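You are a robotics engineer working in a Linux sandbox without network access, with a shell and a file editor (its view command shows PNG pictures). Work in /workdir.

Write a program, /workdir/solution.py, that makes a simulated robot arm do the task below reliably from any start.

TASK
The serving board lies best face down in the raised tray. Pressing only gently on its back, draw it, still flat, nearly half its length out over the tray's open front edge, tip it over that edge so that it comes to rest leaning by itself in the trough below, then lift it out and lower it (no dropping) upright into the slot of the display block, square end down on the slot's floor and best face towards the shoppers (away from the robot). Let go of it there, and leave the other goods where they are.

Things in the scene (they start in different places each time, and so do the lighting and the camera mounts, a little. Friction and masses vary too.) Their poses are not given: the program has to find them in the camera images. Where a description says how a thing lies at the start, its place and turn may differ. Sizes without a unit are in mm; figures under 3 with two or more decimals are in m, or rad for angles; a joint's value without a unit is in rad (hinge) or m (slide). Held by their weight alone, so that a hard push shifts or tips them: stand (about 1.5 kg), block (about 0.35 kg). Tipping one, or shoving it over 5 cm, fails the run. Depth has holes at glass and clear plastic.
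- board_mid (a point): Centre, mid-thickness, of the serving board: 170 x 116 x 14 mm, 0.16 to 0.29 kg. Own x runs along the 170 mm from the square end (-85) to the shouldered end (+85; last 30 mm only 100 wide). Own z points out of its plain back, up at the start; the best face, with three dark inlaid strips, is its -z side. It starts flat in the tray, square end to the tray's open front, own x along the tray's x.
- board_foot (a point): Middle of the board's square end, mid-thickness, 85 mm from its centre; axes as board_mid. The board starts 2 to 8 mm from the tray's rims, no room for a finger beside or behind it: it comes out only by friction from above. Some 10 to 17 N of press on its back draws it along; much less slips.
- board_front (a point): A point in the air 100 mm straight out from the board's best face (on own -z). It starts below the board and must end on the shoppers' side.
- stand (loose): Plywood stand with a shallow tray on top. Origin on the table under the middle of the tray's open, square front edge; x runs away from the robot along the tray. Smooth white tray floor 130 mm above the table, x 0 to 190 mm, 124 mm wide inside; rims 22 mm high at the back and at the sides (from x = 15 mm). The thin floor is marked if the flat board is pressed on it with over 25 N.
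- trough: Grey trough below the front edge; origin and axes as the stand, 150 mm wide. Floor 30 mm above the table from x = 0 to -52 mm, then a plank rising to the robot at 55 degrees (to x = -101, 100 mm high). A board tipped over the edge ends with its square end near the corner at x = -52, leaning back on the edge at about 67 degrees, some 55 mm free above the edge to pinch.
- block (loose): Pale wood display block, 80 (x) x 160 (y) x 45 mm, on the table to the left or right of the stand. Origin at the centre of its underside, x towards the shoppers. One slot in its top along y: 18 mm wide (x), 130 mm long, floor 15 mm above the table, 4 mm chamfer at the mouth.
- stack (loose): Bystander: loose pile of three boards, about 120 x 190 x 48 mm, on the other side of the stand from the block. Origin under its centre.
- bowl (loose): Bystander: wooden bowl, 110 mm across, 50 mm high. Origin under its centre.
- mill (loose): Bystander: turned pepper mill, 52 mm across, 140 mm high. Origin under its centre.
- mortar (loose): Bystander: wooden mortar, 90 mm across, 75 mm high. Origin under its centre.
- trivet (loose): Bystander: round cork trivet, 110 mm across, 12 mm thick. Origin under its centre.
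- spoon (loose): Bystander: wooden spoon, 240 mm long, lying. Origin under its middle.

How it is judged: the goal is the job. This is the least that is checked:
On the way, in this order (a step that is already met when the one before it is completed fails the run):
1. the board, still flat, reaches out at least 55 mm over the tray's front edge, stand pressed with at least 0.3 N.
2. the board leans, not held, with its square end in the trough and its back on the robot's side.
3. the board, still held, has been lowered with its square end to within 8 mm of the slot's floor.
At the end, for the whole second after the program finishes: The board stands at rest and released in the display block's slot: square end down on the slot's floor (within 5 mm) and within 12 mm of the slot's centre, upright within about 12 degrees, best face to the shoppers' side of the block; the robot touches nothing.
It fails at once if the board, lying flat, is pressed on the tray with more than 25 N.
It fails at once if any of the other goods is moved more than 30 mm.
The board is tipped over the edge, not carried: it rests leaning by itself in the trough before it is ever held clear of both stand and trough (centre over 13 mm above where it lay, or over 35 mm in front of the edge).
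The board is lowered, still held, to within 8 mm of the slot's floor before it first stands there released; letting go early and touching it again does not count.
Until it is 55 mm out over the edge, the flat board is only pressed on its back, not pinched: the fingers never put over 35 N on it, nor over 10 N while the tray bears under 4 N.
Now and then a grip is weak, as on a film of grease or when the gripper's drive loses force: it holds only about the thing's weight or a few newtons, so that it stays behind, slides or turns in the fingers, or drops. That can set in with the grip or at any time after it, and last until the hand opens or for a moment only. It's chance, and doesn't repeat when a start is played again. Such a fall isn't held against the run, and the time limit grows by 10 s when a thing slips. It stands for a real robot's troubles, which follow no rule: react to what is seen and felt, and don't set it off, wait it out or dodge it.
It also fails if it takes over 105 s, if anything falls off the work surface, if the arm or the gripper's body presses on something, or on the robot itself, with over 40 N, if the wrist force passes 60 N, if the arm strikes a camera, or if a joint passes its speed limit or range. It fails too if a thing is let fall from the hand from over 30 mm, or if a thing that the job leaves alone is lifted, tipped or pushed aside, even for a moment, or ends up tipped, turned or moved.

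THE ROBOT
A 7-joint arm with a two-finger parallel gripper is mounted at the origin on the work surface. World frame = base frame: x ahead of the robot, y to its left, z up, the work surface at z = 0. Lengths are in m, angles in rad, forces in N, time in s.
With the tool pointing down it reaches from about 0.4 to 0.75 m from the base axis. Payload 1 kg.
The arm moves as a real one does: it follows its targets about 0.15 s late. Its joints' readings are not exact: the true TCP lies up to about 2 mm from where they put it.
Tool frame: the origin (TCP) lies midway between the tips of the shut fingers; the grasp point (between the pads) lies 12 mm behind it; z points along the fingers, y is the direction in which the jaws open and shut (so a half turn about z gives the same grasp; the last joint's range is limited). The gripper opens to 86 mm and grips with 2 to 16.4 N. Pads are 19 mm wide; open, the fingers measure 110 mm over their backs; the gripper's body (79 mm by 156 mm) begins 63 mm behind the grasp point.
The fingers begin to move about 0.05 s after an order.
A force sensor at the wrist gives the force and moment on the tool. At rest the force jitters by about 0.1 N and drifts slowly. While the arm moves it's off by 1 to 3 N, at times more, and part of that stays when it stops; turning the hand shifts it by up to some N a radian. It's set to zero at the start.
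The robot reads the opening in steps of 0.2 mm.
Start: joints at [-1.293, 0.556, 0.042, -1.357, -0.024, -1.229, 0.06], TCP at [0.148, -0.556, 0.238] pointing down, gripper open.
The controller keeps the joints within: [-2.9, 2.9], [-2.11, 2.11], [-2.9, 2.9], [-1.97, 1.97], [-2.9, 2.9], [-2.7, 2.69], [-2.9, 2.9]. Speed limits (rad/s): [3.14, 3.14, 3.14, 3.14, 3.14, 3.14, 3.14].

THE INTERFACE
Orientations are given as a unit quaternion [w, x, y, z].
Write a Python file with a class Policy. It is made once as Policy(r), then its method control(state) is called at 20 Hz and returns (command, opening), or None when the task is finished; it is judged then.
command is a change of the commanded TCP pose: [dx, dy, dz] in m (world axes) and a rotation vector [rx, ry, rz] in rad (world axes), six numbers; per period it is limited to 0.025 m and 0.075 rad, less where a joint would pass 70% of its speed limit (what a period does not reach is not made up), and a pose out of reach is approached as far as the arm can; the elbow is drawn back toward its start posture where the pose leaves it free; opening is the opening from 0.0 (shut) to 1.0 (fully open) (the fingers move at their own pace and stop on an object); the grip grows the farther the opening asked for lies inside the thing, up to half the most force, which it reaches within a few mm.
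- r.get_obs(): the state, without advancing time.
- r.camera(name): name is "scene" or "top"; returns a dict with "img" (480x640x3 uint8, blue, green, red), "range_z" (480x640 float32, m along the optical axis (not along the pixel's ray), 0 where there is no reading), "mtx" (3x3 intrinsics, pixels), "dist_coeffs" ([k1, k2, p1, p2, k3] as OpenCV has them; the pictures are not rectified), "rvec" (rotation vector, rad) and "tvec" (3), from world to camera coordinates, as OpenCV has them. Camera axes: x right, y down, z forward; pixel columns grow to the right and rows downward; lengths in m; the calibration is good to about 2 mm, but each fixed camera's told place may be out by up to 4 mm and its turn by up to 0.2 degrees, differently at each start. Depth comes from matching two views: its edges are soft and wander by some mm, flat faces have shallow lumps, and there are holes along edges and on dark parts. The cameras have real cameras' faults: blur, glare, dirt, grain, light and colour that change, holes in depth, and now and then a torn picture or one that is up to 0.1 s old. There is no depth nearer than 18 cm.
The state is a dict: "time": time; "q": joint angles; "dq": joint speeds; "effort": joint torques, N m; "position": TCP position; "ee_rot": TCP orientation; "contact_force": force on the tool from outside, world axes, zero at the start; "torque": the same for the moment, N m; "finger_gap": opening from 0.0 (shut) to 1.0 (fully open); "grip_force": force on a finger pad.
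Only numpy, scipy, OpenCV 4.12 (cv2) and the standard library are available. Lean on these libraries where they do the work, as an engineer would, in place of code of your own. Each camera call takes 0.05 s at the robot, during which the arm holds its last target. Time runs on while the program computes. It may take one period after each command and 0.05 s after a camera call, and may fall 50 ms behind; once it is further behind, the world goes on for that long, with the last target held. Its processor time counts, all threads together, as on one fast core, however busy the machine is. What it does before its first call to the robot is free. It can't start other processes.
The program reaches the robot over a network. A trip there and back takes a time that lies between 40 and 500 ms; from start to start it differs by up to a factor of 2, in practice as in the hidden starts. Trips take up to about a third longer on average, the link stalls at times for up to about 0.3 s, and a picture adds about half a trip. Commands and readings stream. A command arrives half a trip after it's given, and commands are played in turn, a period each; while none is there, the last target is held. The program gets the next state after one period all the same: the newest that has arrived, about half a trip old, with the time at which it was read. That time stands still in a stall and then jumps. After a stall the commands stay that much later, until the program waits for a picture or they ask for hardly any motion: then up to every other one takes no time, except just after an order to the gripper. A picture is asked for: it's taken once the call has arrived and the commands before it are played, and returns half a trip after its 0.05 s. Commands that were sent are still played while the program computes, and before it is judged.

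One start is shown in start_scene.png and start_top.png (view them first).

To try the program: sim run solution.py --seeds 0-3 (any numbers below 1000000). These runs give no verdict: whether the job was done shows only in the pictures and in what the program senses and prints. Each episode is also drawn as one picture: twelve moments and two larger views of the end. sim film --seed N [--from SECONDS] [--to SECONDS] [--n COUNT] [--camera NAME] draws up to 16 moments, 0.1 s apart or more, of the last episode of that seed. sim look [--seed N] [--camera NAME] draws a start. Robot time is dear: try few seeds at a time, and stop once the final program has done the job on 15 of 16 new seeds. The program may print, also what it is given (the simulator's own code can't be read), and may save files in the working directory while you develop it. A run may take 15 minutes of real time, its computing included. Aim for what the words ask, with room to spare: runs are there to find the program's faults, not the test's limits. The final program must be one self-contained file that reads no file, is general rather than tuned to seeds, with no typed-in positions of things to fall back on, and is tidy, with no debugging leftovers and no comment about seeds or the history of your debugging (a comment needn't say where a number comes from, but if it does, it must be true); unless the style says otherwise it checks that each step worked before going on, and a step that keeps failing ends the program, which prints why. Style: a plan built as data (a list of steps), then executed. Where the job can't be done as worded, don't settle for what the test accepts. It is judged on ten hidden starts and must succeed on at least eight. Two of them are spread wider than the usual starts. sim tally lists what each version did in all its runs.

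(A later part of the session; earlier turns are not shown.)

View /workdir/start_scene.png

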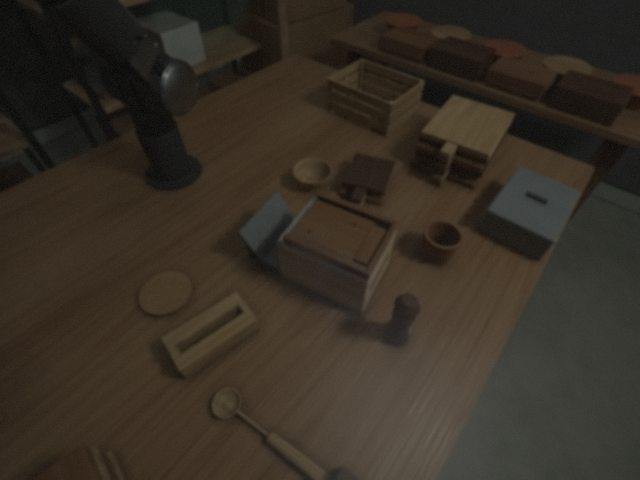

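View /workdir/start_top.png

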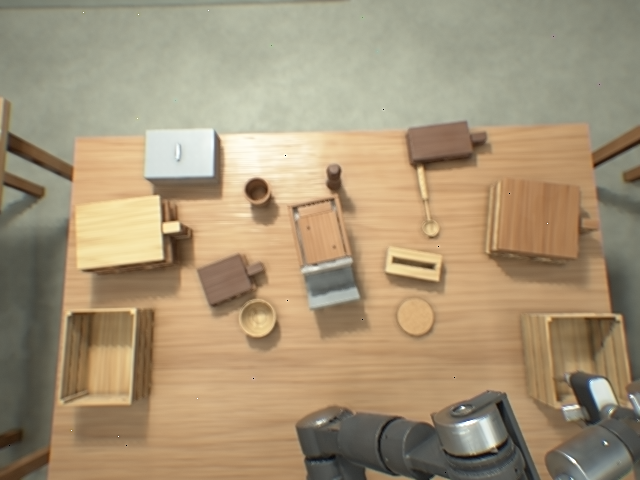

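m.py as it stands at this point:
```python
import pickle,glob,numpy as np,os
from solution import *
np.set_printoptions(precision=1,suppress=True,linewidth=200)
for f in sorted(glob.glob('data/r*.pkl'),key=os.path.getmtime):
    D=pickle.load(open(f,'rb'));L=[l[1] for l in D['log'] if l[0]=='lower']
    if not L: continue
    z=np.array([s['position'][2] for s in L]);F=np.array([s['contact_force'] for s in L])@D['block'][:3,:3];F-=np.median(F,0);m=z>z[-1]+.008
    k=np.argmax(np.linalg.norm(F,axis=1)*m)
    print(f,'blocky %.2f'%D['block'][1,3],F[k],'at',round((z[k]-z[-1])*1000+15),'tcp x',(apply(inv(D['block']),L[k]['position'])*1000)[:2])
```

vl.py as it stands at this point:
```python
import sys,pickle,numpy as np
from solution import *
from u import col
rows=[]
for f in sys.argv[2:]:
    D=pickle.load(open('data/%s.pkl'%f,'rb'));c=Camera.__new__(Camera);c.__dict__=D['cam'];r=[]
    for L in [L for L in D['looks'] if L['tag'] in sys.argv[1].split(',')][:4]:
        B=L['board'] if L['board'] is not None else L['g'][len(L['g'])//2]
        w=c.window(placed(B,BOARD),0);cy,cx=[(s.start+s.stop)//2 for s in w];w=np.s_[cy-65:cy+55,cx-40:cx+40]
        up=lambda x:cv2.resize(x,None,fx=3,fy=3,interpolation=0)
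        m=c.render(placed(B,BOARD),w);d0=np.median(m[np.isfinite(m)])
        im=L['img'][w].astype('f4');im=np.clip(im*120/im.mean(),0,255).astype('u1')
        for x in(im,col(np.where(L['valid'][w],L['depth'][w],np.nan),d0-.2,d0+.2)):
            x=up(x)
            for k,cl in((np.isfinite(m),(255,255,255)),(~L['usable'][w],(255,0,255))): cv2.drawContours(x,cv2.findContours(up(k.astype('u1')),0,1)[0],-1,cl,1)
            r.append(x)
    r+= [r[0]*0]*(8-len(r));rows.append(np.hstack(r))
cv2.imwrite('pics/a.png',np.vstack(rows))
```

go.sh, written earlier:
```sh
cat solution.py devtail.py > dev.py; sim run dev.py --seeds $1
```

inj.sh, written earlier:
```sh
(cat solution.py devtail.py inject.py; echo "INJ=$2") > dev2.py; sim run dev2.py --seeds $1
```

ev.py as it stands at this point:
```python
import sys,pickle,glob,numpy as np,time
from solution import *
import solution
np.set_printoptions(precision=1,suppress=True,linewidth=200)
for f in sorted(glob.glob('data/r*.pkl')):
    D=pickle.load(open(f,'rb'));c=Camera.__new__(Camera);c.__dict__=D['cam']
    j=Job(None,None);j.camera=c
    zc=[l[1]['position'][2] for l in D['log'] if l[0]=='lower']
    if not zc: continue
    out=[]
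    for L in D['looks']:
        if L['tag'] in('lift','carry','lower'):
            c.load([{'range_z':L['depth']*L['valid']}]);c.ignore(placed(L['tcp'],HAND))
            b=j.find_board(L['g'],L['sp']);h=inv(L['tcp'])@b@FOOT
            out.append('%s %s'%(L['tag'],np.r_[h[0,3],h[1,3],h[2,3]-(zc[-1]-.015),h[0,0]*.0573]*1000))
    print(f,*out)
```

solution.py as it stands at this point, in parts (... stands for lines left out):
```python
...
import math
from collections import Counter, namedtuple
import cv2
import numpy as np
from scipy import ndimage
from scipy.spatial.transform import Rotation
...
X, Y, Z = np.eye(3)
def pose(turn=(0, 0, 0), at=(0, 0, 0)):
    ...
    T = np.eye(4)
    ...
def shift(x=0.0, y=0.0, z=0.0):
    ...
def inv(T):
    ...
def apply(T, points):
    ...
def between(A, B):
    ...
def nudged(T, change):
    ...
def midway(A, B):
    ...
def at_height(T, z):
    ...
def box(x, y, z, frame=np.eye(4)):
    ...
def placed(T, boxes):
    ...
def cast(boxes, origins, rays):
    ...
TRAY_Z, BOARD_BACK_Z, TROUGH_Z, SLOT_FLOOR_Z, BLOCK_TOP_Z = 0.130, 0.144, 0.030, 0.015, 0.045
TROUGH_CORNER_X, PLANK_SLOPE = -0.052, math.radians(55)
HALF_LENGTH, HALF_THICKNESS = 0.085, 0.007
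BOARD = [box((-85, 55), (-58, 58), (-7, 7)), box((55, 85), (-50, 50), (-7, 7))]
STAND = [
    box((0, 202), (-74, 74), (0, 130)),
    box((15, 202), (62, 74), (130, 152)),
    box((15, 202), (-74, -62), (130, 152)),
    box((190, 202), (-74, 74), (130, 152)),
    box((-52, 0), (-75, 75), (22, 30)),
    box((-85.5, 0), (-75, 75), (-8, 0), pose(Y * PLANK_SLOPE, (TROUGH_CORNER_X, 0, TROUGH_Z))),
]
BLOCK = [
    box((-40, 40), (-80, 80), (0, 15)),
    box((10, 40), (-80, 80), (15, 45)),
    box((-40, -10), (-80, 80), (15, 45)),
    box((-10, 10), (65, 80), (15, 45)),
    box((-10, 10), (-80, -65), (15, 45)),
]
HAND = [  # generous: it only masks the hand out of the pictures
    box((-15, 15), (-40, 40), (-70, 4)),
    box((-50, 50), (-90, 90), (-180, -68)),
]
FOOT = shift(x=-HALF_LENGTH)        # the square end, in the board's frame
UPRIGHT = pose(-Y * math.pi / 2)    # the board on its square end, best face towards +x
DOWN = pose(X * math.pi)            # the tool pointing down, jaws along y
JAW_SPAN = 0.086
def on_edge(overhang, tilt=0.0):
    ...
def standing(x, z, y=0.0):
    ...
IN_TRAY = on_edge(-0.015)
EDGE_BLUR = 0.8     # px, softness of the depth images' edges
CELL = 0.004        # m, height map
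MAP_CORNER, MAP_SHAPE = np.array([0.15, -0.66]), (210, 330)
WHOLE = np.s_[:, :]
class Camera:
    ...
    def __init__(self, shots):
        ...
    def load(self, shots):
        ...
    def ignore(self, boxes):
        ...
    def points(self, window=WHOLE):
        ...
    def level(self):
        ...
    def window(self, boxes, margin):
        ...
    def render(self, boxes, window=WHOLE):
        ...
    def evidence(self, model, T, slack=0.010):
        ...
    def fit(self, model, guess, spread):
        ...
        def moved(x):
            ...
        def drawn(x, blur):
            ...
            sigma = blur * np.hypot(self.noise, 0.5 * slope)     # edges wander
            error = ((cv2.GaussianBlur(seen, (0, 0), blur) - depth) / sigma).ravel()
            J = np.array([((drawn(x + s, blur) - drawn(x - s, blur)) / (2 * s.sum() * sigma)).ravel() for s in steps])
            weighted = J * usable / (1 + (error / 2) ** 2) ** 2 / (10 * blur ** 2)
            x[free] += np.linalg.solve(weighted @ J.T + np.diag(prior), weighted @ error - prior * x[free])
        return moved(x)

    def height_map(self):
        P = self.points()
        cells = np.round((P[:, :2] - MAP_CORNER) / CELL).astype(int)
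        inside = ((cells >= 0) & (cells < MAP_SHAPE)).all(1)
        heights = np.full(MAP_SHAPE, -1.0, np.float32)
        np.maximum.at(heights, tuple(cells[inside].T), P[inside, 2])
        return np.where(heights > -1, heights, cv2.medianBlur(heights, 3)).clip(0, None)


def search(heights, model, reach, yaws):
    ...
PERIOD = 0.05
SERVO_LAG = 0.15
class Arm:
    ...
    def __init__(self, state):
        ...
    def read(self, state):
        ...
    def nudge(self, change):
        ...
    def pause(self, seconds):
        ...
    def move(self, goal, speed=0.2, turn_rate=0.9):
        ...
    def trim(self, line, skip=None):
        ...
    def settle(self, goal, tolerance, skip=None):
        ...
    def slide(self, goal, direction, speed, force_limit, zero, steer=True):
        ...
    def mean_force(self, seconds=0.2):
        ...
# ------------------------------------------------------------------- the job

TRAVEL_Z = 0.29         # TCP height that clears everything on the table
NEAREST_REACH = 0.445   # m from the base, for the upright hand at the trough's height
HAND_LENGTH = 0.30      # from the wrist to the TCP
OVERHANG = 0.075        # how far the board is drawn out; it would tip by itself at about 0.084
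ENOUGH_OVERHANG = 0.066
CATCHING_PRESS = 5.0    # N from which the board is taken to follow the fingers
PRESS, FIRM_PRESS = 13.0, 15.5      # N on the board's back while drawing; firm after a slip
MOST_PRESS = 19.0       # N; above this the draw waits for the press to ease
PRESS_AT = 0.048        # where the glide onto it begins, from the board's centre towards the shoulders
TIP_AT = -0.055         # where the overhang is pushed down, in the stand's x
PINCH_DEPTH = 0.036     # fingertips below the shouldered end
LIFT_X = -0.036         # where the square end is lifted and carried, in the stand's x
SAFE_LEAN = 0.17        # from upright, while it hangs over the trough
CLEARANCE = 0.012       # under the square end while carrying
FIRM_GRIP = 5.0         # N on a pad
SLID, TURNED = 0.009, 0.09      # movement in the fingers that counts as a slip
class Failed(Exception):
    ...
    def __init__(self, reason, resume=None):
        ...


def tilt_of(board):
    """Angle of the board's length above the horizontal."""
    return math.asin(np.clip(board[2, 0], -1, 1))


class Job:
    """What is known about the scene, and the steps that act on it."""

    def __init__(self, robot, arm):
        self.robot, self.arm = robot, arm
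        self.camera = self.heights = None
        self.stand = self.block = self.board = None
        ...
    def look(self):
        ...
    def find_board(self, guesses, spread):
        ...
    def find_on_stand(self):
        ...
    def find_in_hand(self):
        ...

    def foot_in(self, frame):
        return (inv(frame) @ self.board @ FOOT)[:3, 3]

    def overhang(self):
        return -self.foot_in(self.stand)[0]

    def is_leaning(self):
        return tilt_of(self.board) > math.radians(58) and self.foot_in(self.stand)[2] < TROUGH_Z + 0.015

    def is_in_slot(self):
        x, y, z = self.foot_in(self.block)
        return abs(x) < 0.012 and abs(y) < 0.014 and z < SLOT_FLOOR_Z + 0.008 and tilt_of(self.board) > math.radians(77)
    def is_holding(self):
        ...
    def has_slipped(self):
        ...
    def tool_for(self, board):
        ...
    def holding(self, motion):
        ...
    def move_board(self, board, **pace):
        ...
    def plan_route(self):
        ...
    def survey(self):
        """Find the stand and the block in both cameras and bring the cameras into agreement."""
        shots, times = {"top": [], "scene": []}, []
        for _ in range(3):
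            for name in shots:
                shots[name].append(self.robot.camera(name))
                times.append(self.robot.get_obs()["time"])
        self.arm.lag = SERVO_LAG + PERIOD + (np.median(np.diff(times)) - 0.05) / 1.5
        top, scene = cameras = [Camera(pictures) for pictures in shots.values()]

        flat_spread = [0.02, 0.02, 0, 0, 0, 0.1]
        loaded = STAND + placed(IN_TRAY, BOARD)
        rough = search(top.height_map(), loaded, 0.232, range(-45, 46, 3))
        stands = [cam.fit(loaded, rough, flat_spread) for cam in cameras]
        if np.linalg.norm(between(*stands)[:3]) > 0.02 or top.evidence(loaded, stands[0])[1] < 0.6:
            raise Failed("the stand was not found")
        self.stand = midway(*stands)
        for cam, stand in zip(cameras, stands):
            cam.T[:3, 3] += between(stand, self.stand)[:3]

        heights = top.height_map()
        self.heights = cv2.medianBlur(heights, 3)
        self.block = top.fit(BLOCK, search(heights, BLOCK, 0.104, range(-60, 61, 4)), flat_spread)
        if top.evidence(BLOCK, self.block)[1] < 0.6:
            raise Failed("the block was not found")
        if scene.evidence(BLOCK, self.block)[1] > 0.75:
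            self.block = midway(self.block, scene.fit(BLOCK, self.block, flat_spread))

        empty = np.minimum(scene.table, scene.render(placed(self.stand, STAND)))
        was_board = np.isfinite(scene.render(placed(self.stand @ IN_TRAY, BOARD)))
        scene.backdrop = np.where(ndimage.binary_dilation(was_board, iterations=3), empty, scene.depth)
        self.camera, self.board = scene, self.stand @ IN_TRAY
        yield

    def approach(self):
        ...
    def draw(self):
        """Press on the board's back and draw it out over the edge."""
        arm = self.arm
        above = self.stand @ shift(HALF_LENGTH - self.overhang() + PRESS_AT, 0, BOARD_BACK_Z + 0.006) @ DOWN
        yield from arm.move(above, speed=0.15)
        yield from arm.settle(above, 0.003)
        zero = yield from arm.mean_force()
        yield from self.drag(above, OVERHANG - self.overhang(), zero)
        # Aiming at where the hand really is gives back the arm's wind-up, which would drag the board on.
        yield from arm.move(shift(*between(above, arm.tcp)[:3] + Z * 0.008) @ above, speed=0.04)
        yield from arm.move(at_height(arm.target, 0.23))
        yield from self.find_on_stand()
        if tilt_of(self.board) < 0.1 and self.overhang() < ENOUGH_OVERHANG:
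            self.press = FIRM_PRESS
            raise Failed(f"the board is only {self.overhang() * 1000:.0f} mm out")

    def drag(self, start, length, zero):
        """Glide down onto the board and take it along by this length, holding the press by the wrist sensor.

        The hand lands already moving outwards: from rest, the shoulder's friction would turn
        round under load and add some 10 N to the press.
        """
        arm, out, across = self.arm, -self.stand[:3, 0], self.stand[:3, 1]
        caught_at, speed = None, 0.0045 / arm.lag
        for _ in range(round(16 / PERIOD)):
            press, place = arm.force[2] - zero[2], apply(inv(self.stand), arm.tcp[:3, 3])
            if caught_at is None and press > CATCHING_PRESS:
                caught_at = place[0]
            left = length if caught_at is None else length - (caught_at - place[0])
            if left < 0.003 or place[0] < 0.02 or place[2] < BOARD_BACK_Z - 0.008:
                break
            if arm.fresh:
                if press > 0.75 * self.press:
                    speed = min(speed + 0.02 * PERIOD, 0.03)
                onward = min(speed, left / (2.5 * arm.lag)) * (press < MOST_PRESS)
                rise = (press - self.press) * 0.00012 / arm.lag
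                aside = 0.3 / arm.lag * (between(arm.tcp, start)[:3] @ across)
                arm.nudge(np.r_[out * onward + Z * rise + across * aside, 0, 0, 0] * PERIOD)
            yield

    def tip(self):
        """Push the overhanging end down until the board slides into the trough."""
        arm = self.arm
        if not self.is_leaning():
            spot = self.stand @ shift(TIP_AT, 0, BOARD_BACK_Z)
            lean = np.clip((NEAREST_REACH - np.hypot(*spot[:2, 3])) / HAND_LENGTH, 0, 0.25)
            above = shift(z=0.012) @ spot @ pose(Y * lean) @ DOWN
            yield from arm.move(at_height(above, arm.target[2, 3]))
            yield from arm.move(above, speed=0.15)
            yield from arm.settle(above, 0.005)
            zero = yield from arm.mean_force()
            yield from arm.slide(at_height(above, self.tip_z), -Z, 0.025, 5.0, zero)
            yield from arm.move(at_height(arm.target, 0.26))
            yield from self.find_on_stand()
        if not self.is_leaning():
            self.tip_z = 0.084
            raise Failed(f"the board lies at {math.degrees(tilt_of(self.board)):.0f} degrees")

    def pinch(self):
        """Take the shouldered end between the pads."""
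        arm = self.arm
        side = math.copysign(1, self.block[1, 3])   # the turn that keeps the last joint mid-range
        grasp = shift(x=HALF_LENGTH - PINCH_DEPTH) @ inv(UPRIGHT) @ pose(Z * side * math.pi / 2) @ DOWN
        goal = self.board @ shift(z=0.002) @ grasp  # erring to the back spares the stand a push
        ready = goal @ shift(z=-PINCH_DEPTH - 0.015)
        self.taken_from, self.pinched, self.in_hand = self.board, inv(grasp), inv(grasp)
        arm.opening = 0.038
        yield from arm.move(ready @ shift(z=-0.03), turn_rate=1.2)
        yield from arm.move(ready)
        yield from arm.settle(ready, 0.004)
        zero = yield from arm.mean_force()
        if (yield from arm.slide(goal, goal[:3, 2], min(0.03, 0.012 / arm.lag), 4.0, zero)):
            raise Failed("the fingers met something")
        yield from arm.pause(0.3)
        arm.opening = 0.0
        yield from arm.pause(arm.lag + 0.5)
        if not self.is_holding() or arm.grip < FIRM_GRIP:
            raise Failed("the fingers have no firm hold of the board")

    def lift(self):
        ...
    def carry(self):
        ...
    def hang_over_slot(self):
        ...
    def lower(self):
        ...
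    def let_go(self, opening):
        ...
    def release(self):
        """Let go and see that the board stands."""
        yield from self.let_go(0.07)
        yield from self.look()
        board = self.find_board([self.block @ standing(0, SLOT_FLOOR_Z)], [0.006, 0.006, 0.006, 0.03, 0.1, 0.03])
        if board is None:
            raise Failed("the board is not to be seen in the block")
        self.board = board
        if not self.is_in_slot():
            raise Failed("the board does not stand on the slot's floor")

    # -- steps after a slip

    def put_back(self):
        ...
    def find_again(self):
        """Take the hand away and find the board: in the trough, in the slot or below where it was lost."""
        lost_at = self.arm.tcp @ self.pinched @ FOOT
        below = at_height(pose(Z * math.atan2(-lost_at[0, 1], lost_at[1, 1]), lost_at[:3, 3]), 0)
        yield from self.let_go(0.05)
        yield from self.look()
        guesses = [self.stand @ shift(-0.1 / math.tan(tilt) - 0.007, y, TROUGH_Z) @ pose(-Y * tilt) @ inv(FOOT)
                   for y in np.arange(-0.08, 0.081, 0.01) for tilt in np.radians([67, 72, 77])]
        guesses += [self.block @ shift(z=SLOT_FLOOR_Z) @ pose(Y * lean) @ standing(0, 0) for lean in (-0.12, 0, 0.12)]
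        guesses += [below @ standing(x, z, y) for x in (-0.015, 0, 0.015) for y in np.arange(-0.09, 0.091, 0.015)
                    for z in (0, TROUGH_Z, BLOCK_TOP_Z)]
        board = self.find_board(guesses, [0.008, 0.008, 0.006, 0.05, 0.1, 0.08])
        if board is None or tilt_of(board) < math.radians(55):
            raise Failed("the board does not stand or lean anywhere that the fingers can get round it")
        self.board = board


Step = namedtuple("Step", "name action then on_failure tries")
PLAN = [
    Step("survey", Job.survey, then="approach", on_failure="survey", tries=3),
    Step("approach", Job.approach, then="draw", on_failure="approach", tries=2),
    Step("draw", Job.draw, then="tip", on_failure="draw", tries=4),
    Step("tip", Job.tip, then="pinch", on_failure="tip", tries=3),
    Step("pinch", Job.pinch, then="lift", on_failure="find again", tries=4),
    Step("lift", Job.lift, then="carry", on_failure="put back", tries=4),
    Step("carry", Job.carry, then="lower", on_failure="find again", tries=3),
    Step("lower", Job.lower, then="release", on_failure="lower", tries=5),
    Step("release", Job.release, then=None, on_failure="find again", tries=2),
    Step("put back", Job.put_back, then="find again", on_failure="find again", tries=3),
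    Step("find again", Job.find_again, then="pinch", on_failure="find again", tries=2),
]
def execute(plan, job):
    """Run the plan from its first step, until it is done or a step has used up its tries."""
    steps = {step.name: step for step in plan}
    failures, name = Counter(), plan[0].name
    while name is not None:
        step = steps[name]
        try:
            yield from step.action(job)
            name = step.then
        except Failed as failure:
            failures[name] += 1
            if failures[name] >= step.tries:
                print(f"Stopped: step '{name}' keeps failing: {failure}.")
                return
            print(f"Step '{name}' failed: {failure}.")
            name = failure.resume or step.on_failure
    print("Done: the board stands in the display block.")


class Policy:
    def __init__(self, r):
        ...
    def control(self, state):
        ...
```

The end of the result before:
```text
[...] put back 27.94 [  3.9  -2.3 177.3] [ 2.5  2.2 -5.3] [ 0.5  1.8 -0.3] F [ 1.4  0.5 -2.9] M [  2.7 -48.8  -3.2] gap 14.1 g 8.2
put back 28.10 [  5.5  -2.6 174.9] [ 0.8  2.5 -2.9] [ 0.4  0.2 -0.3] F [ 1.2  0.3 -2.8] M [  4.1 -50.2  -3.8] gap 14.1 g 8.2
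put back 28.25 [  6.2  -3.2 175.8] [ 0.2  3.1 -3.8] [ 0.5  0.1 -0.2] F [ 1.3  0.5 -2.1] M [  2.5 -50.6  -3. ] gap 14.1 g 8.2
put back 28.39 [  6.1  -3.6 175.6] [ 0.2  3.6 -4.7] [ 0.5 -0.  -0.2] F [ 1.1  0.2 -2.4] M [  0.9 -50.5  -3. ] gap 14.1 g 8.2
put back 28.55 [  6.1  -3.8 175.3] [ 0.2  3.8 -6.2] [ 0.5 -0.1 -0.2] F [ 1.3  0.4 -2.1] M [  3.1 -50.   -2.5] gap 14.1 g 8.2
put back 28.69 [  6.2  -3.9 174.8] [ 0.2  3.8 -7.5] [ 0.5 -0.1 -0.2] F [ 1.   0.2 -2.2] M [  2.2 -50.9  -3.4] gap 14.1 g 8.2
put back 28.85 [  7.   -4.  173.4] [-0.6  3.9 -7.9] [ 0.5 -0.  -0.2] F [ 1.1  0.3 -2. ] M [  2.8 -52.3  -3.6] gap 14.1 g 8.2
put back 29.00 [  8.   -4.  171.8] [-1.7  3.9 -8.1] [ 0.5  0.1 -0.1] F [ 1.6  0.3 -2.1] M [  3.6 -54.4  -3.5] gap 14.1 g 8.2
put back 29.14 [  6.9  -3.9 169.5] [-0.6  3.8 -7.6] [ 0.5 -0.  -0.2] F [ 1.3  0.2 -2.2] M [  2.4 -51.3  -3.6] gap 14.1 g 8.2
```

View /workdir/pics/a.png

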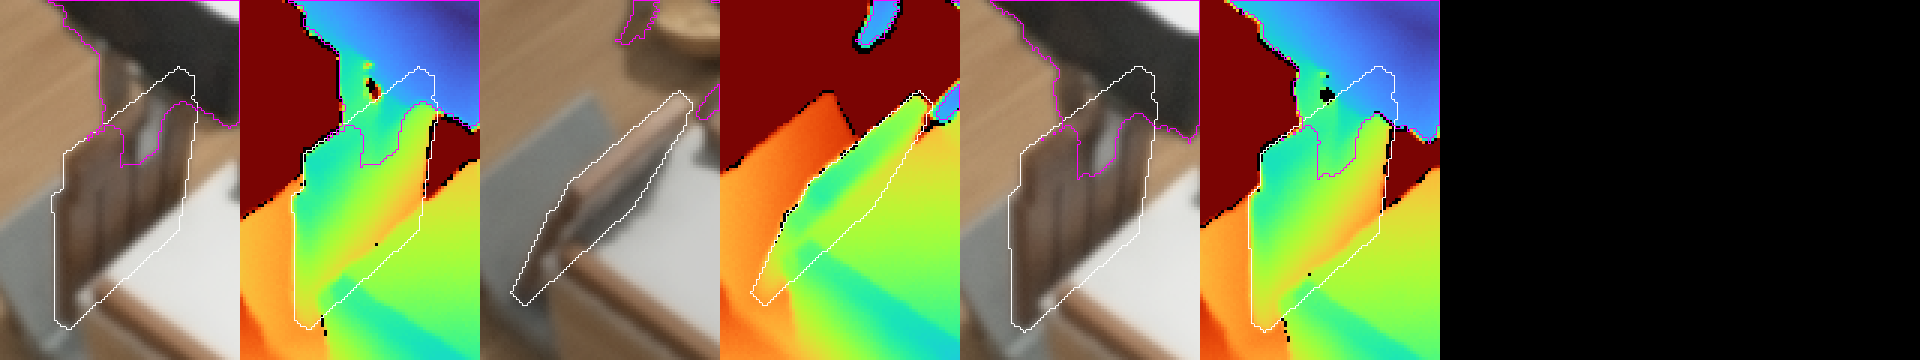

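```bash
cd /workdir; python3 - <<'E'
s=open('solution.py').read()
def rep(a,b):
    global s
    assert s.count(a)==1,a
    s=s.replace(a,b)
rep("CATCHING_PRESS = 5.0    # N from which the board is taken to follow the fingers\n","RUN_ON = 0.008          # the board goes this much farther while the hand stops and unloads\nCATCHING_PRESS = 2.0    # N from which the board is taken to follow the fingers\n")
rep("if left < 0.003 or","if left < RUN_ON or")
rep("SERVO_LAG + PERIOD +","SERVO_LAG + 2 * PERIOD +")
rep('''        self.arm.lag = SERVO''','''        # A picture takes one and a half network trips beside its own 0.05 s.
        self.arm.lag = SERVO''')
rep('''            raise Failed("the fingers met something")
''','''            if np.linalg.norm(between(arm.tcp, goal)[:3]) > 0.008:
                raise Failed("the fingers met something")
            yield from arm.move(arm.target @ shift(z=-0.014))   # deep enough: only take the load off
''')
rep('''mm out")
''','''mm out")
        return f"{self.overhang() * 1000:.0f} mm out" if self.is_flat() else "the board has tipped already"
''')
rep("if tilt_of(self.board) < 0.1 and","if self.is_flat() and")
rep('''    def is_leaning''','''    def is_flat(self):
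        return tilt_of(self.board) < 0.1

    def is_leaning''')
rep('''            raise Failed(f"the board lies at {math.degrees(tilt_of(self.board)):.0f} degrees")
''','''            raise Failed(f"the board lies at {math.degrees(tilt_of(self.board)):.0f} degrees")
        return f"leaning at {math.degrees(tilt_of(self.board)):.0f} degrees"
''')
rep('''            raise Failed("the board does not stand on the slot's floor")
''','''            raise Failed("the board does not stand on the slot's floor")
        off_centre = np.hypot(*self.foot_in(self.block)[:2])
        return f"{off_centre * 1000:.0f} mm off centre, at {math.degrees(tilt_of(self.board)):.0f} degrees"
''')
rep('''            yield from step.action(job)
''','''            result = yield from step.action(job)
            if result:
                print(f"Step '{name}': {result}.")
''')
open('solution.py','w').write(s)
E
sed -i 's/try: yield from step.action(job)/try: return (yield from step.action(job))/' devtail.py; sh go.sh 14-17 | cut -c1-170; python3 m.py | tail -4; sh inj.sh 18 "('carry',22,10,17)" | cut -c1-170
```

```text
seed 14: ran (49.26 s, 1.45 s of it while the program computed)
  peaks (forces smoothed over 0.04 s; joint_speed as a share of its limit): {'wrist_N': 12.98, 'joint_speed': 0.32}
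  printed:
    [survey] t=2.0 lag 0.36 stand [502.7 -92.6  -9.9] block [509.  195.1  -1.3] Fzmax 0.0
    [draw] t=16.8 foot/stand [-77.3  -0.6 136.6  -0.3  -0.1   0.5] ev 3656/0.93 Fzmax 12.4
    Step 'draw': 77 mm out.
    [tip] t=24.4 foot/stand [-48.9  -0.   31.7   0.5 -66.4  -0.4] ev 614/0.85 Fzmax 0.8
    Step 'tip': leaning at 66 degrees.
    [pinch] t=31.3 gap 14.1 grip 8.2 Fzmax 1.1
    [lift] t=33.5 foot/block [ -33.7 -285.5   67.2    1.     9.5   -8.7] inhand [ 3.4  0.2 -0.8 -0.1 -0.1  0.2] grip 8.1 ev 1453/0.92 Fzmax 2.7
    [carry] t=36.8 foot/block [ 1.7 -1.5 69.   0.6 -0.4  0.4] inhand [ 4.1  1.2 -1.7  0.3 -0.4  0.2] grip 8.2 ev 1270/0.85 Fzmax -1.3
    [lower] t=44.5 foot/block [ 0.2 -0.7 13.8  0.   0.2 -0.1] inhand [ 3.4  0.8 -1.7  0.3 -0.1  0.1] grip 8.2 ev 1108/0.90 Fzmax 7.4
    [release] t=47.8 foot/block [ 0.6 -1.2 13.8 -0.3 -0.4  0.6] inhand [ 3.4  0.8 -1.7  0.3 -0.1  0.1] grip 0.0 ev 1335/0.91 Fzmax 7.4
    Step 'release': 1 mm off centre, at 89 degrees.
    Done: the board stands in the display block.
    data/r502_-92.pkl q4min -1.89 q7 -1.53 0.20
seed 15: ran (51.58 s, 1.43 s of it while the program computed)
  peaks (forces smoothed over 0.04 s; joint_speed as a share of its limit): {'wrist_N': 12.9, 'joint_speed': 0.32}
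  printed:
    [survey] t=2.2 lag 0.38 stand [558.7  -5.6 -10.6] block [538.4 267.2   7.7] Fzmax 0.0
    [draw] t=18.5 foot/stand [-78.3  -0.1 136.9  -0.8   0.1   0.1] ev 3505/0.94 Fzmax 13.0
    Step 'draw': 78 mm out.
    [tip] t=26.0 foot/stand [-49.2  -0.8  31.3   0.4 -66.5   0.4] ev 591/0.81 Fzmax 1.5
    Step 'tip': leaning at 67 degrees.
    [pinch] t=32.9 gap 14.1 grip 8.2 Fzmax 2.1
    [lift] t=35.4 foot/block [ -48.5 -266.    59.9    2.1    9.3  -18.2] inhand [-2.5 -0.3 -2.6  0.2 -0.1 -0.1] grip 8.2 ev 1407/0.89 Fzmax 6.2
    [carry] t=38.8 foot/block [ 0.5 -0.9 69.4  0.4 -0.2  0.3] inhand [ 0.3  1.6 -3.4  0.5 -0.2  0. ] grip 8.2 ev 783/0.80 Fzmax -1.2
    [lower] t=46.7 foot/block [ 0.3 -0.9 12.9 -0.  -0.  -0.1] inhand [-2.8  0.6 -3.   0.4 -0.1  0.1] grip 8.2 ev 728/0.86 Fzmax 6.7
    [release] t=50.1 foot/block [ 0.8 -1.9 11.7 -0.6 -0.6  0.2] inhand [-2.8  0.6 -3.   0.4 -0.1  0.1] grip 0.0 ev 851/0.86 Fzmax 7.3
    Step 'release': 2 mm off centre, at 89 degrees.
    Done: the board stands in the display block.
    data/r558_-5.pkl q4min -1.75 q7 -1.34 0.36
seed 16: ran (49.65 s, 1.45 s of it while the program computed)
  peaks (forces smoothed over 0.04 s; joint_speed as a share of its limit): {'wrist_N': 13.05, 'joint_speed': 0.29}
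  printed:
    [survey] t=2.1 lag 0.37 stand [ 542.3 -112.3    4.5] block [519.4 160.3   5.6] Fzmax 0.0
    [draw] t=17.5 foot/stand [-76.2   1.4 137.5   0.3   0.1   0.7] ev 4520/0.95 Fzmax 12.7
    Step 'draw': 76 mm out.
    [tip] t=24.8 foot/stand [-47.1   1.3  31.5   0.2 -67.5  -0.3] ev 656/0.83 Fzmax 1.8
    Step 'tip': leaning at 67 degrees.
    [pinch] t=31.2 gap 14.1 grip 8.2 Fzmax 2.2
    [lift] t=33.3 foot/block [ -39.5 -273.    64.2    0.4    9.5   -0.7] inhand [ 1.4  1.6 -0.   0.4 -0.1  0.3] grip 8.2 ev 1527/0.88 Fzmax 1.8
    [carry] t=36.6 foot/block [ 0.3 -1.9 67.7  0.7  0.2  0.2] inhand [ 2.   2.1 -0.8  0.6  0.3 -0. ] grip 8.2 ev 1121/0.84 Fzmax -0.7
    [lower] t=44.9 foot/block [ 0.3 -0.9 12.9 -0.1 -0.   0.1] inhand [-0.5  1.6  0.2  0.8  0.5  0.1] grip 8.3 ev 997/0.88 Fzmax 7.2
    [release] t=48.2 foot/block [ 0.4 -0.3 13.2 -0.2 -0.   0.6] inhand [-0.5  1.6  0.2  0.8  0.5  0.1] grip 0.0 ev 1242/0.90 Fzmax 8.8
    Step 'release': 1 mm off centre, at 90 degrees.
    Done: the board stands in the display block.
    data/r542_-112.pkl q4min -1.76 q7 -1.76 0.07
seed 17: ran (48.08 s, 1.41 s of it while the program computed)
  peaks (forces smoothed over 0.04 s; joint_speed as a share of its limit): {'wrist_N': 13.51, 'joint_speed': 0.33}
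  printed:
    [survey] t=2.0 lag 0.36 stand [419.8 -78.4  -3.2] block [407.5 211.8   2. ] Fzmax 0.0
    [draw] t=16.4 foot/stand [-76.9   0.2 136.9  -0.6   0.1   0.6] ev 3187/0.93 Fzmax 13.1
    Step 'draw': 77 mm out.
    [tip] t=23.8 foot/stand [-48.7   1.4  31.2   0.2 -66.5  -0.9] ev 656/0.85 Fzmax 1.5
    Step 'tip': leaning at 66 degrees.
    [pinch] t=30.4 gap 14.1 grip 8.2 Fzmax 1.5
    [lift] t=32.7 foot/block [ -32.2 -288.7   62.6    0.7    9.6   -4.9] inhand [ 0.1  0.3 -1.3  0.3  0.1  0.3] grip 8.2 ev 1541/0.91 Fzmax 1.0
    [carry] t=35.9 foot/block [ 1.4 -1.4 67.9  0.7 -0.6  0.4] inhand [ 1.2  1.3 -2.   0.7 -0.4  0.1] grip 8.2 ev 1337/0.86 Fzmax -0.9
    [lower] t=43.4 foot/block [ 0.3 -0.9 12.8  0.1  0.1 -0. ] inhand [-1.7  1.7 -1.9  0.8 -0.2 -0.1] grip 8.2 ev 1132/0.90 Fzmax 6.4
    [release] t=46.6 foot/block [ 1.1 -0.8 13.7  0.5 -0.5  0.3] inhand [-1.7  1.7 -1.9  0.8 -0.2 -0.1] grip 0.0 ev 1291/0.89 Fzmax 6.5
    Step 'release': 1 mm off centre, at 89 degrees.
    Done: the board stands in the display block.
    data/r419_-78.pkl q4min -1.92 q7 -1.66 0.09
seed 14 drawn, picture: /workdir/pics/film_29_14.png
seed 15 drawn, picture: /workdir/pics/film_29_15.png
seed 16 drawn, picture: /workdir/pics/film_29_16.png
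seed 17 drawn, picture: /workdir/pics/film_29_17.png
4 run
data/r419_-78.pkl blocky 0.21 [-0.7 -0.2  0.2] at 65 tcp x [-2.  -4.6]
data/r502_-92.pkl blocky 0.20 [-0.2  0.9 -0.2] at 69 tcp x [-1.4 -7.4]
data/r558_-5.pkl blocky 0.27 [ 0.2  0.3 -0.9] at 58 tcp x [-3.1 -4.7]
data/r542_-112.pkl blocky 0.16 [0.8 0.1 0.7] at 65 tcp x [ 2.4 -4.9]
seed 18: ran (45.23 s, 1.29 s of it while the program computed)
  peaks (forces smoothed over 0.04 s; joint_speed as a share of its limit): {'wrist_N': 12.9, 'joint_speed': 0.31}
  printed:
    [survey] t=2.3 lag 0.41 stand [547.6 124.1  10.9] block [570.9 360.2 -10.3] Fzmax 0.0
    [draw] t=19.0 foot/stand [-75.5   2.  136.2  -0.4  -0.3   0.2] ev 2490/0.94 Fzmax 12.5
    Step 'draw': 76 mm out.
    [tip] t=26.6 foot/stand [-52.4   1.1  32.6   2.  -65.3   1.3] ev 215/0.66 Fzmax 1.2
    Step 'tip': leaning at 65 degrees.
    [pinch] t=33.9 gap 14.6 grip 8.1 Fzmax 1.7
    [lift] t=36.3 foot/block [  -9.9 -249.3   64.2   -1.2    8.9   21.1] inhand [ 1.8  0.1 -3.2 -0.  -0.6  0.1] grip 8.1 ev 782/0.83 Fzmax 5.7
    [carry] t=38.4 foot/block [  -9.9 -249.3   64.2   -1.2    8.9   21.1] inhand [ 1.8  0.1 -3.2 -0.  -0.6  0.1] grip 0.0 ev 782/0.83 Fzmax 1.1
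    Step 'carry' failed: the board slipped out of the fingers.
    [find again] t=41.2 foot/stand [-32.   -1.3  64.2   0.3 -81.1  -0.4] ev None Fzmax 0.6
    Step 'find again' failed: the board does not stand or lean anywhere that the fingers can get round it.
    [find again] t=43.7 foot/stand [-32.   -1.3  64.2   0.3 -81.1  -0.4] ev None Fzmax 0.2
    Stopped: step 'find again' keeps failing: the board does not stand or lean anywhere that the fingers can get round it.
    data/r547_124.pkl q4min -1.74 q7 -1.47 0.32
seed 18 drawn, picture: /workdir/pics/film_30_18.png
1 run
```

View /workdir/pics/film_30_18.png

```bash
cd /workdir; python3 vl.py "draw,tip,lift" r547_124 r554_118 r419_-78
```

View /workdir/pics/a.png

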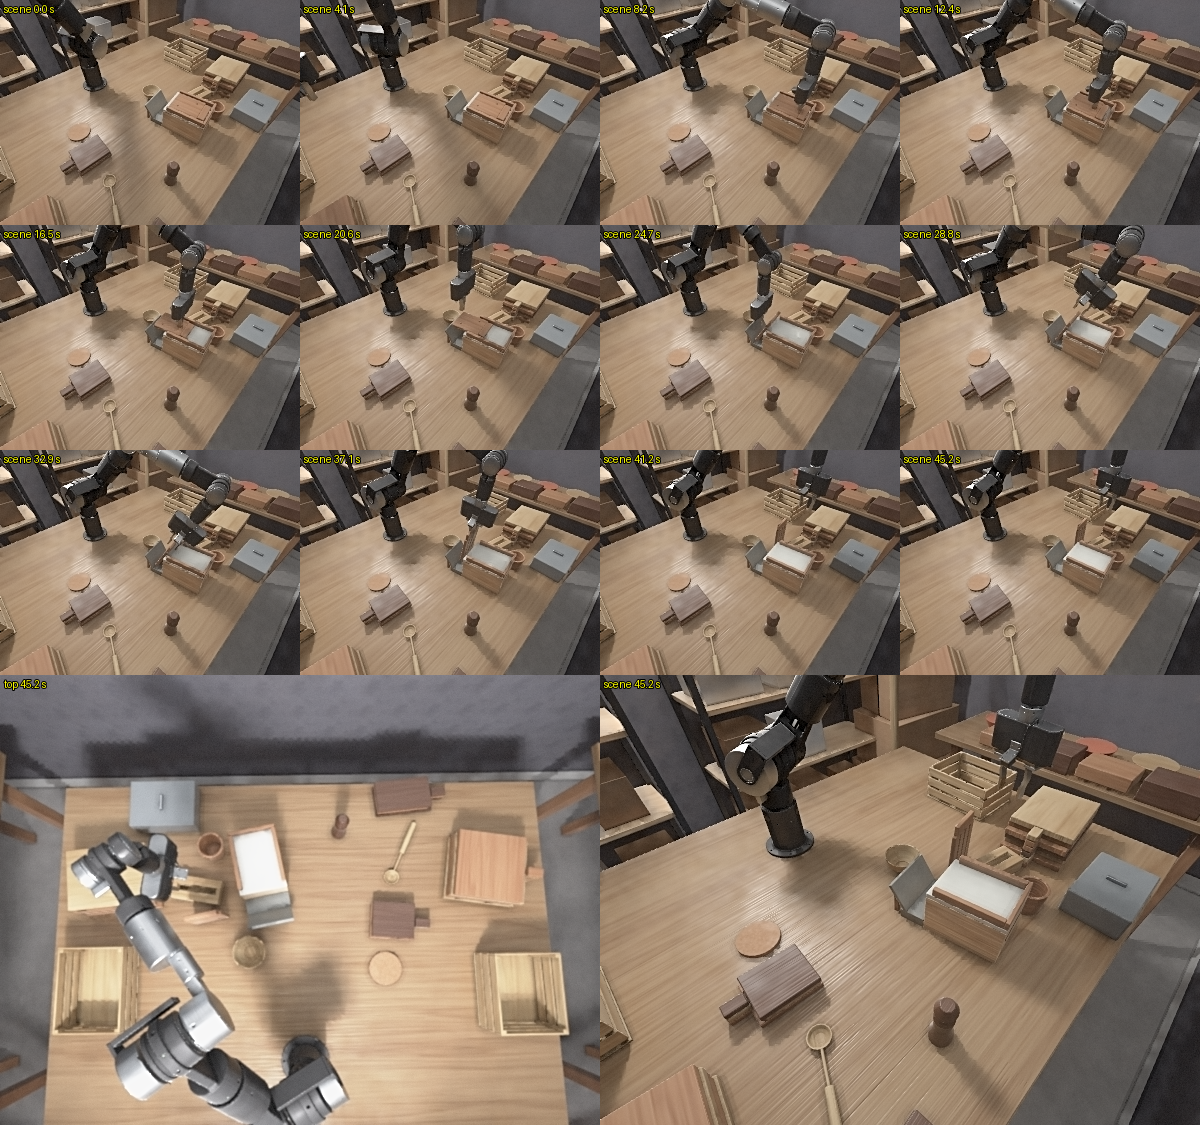

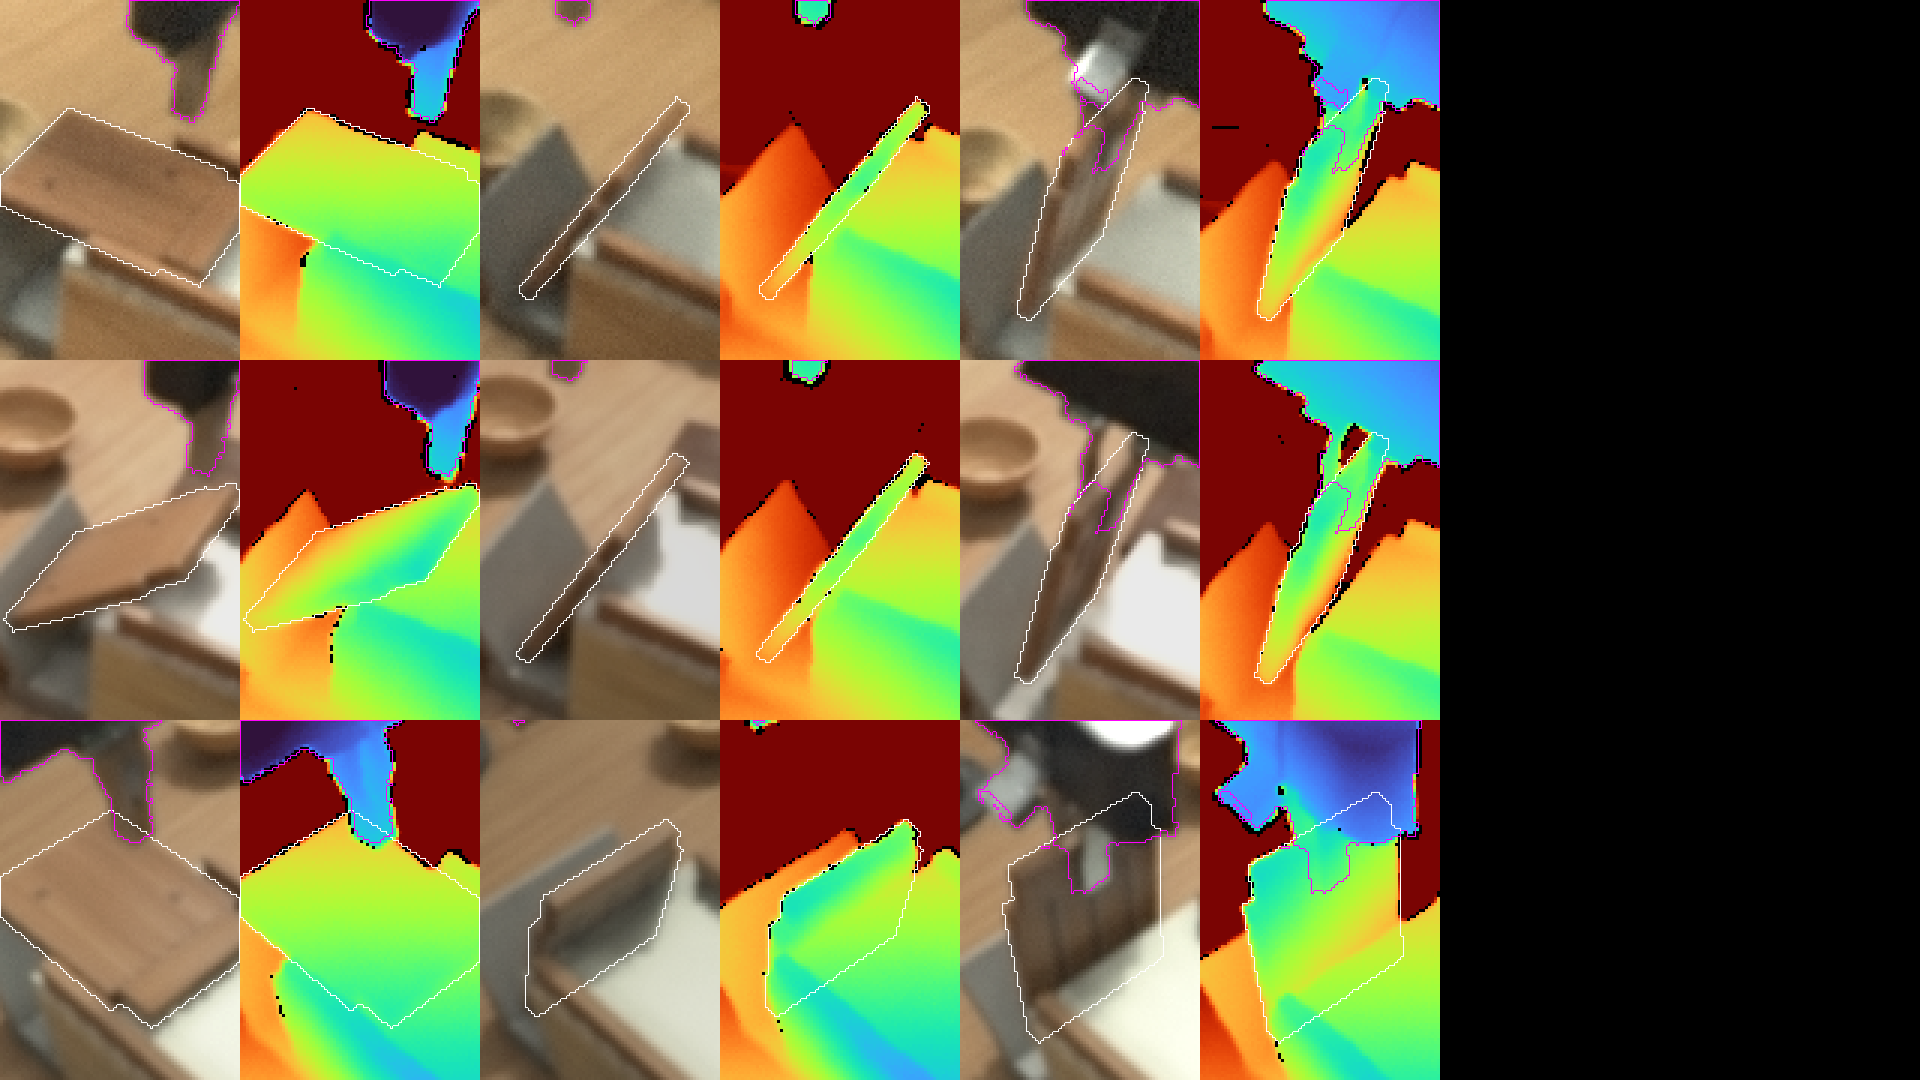

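```bash
cd /workdir; python3 - <<'E'
s=open('solution.py').read()
def rep(a,b):
    global s
    assert s.count(a)==1,a
    s=s.replace(a,b)
def sec(a,b,new):
    global s
    i=s.index(a);j=s.index(b,i);s=s[:i]+new+s[j:]
rep('''    def height_map(self):''','''    def newcomer(self, near):
        """Points of the largest thing near a place on the table that is not in the backdrop."""
        P = self.T[:3, 3] + self.rays * self.depth[..., None]
        new = (self.depth < self.backdrop - 0.015) & self.usable & (P[..., 2] < 0.23)
        new &= np.linalg.norm(P[..., :2] - near[:2], axis=-1) < 0.25
        labels, count = ndimage.label(ndimage.binary_erosion(new, np.ones((3, 3))))
        return P[labels == 1 + np.argmax(np.bincount(labels.ravel())[1:])] if count else np.empty((0, 3))

    def height_map(self):''')
rep('''class Job:''','''def upright_guesses(points):
    """Poses of a board that stands on its square end, back to the robot, and shows these points."""
    if len(points) < 50:
        return []
    centre = np.median(points, axis=0)
    back = np.linalg.svd(points - centre, full_matrices=False)[2][2]
    back *= -math.copysign(1, back[0])
    across = np.cross(back, Z) / np.linalg.norm(back[:2])
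    frame = shift(*centre)
    frame[:3, :3] = np.c_[np.cross(across, back), across, back]
    top = np.percentile(apply(inv(frame), points)[:, 0], 98)
    return [frame @ shift(top - HALF_LENGTH, y, z) @ pose(X * turn) for y in np.arange(-0.04, 0.041, 0.01)
            for z in (-HALF_THICKNESS, 0, HALF_THICKNESS) for turn in (-0.12, 0, 0.12)]


class Job:''')
sec('''        """Take the hand away and find''','''        yield from self.let_go(0.05)''','''        """Take the hand away and find the board: in the trough, in the slot or wherever it has landed."""
''')
sec("        guesses += [below @","        board = self.find_board(guesses, [0.008, 0.008, 0.006","        guesses += upright_guesses(self.camera.newcomer(self.arm.tcp[:3, 3]))\n")
open('solution.py','w').write(s)
E
cat > ev.py <<'E'
import sys,pickle,glob,numpy as np,time
from solution import *
np.set_printoptions(precision=1,suppress=True,linewidth=200)
for f in sorted(glob.glob('data/r*.pkl')):
    D=pickle.load(open(f,'rb'));c=Camera.__new__(Camera);c.__dict__=D['cam']
    j=Job(None,None);j.camera=c;out=[]
    for L in D['looks']:
        if L['tag'] in('tip','find again','release'):
            c.load([{'range_z':L['depth']*L['valid']}]);c.ignore(placed(L['tcp'],HAND))
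            g=upright_guesses(c.newcomer(L['tcp'][:3,3]));b=j.find_board(g,[0.008, 0.008, 0.006, 0.05, 0.1, 0.08]) if g else None
            if b is None: out.append(L['tag']+' NONE')
            elif L['board'] is None: out.append('NEW %s %.0f %s'%((b@FOOT)[:3,3]*1000,np.degrees(tilt_of(b)),c.evidence(BOARD,b)))
            else: e=between(b,L['board']);out.append('%s %.1fmm %.1fdeg'%(L['tag'],np.linalg.norm(e[:3])*1000,np.degrees(np.linalg.norm(e[3:]))))
    print(f,*out,sep=' | ')
E
python3 ev.py
```

```text
data/r419_-78.pkl | tip 0.8mm 0.8deg | release 0.1mm 0.1deg
data/r426_112.pkl | tip 0.4mm 0.4deg | release 0.2mm 0.1deg
data/r470_-139.pkl | tip 0.7mm 0.6deg | release 0.1mm 0.2deg
data/r471_-85.pkl | tip 0.3mm 0.2deg | release 0.0mm 0.0deg
data/r479_68.pkl | tip 0.4mm 0.4deg | release 0.0mm 0.0deg
data/r501_114.pkl | tip 0.3mm 0.2deg | release 0.0mm 0.0deg
data/r502_-92.pkl | tip 0.5mm 0.6deg | release 0.0mm 0.1deg
data/r511_106.pkl | release 0.0mm 0.0deg
data/r525_-44.pkl | find again 0.0mm 0.0deg | release 0.0mm 0.0deg
data/r525_122.pkl | tip 0.4mm 0.2deg | tip 0.1mm 0.2deg | find again 0.3mm 0.2deg | release 0.0mm 0.1deg
data/r529_53.pkl | tip 0.0mm 0.1deg | release 0.2mm 0.1deg
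data/r530_133.pkl | tip 0.2mm 0.1deg | release 0.0mm 0.0deg
data/r532_-80.pkl | tip 0.3mm 0.3deg | release 0.0mm 0.0deg
data/r538_-12.pkl | tip 0.1mm 0.1deg | release 0.1mm 0.2deg
data/r541_113.pkl | tip 0.1mm 0.1deg | release 0.1mm 0.0deg
data/r542_-112.pkl | tip 0.1mm 0.1deg | release 0.1mm 0.0deg
data/r547_124.pkl | tip 0.8mm 0.4deg | NEW [469.9 313.1  -1.7] 89 (620, np.float64(0.8084656084656084)) | NEW [470.8 310.2  -1.2] 88 (630, np.float64(0.8149732620320855))
data/r554_118.pkl | tip 0.3mm 0.3deg | release 0.0mm 0.0deg
data/r558_-5.pkl | tip 0.3mm 0.3deg | release 0.1mm 0.3deg
```

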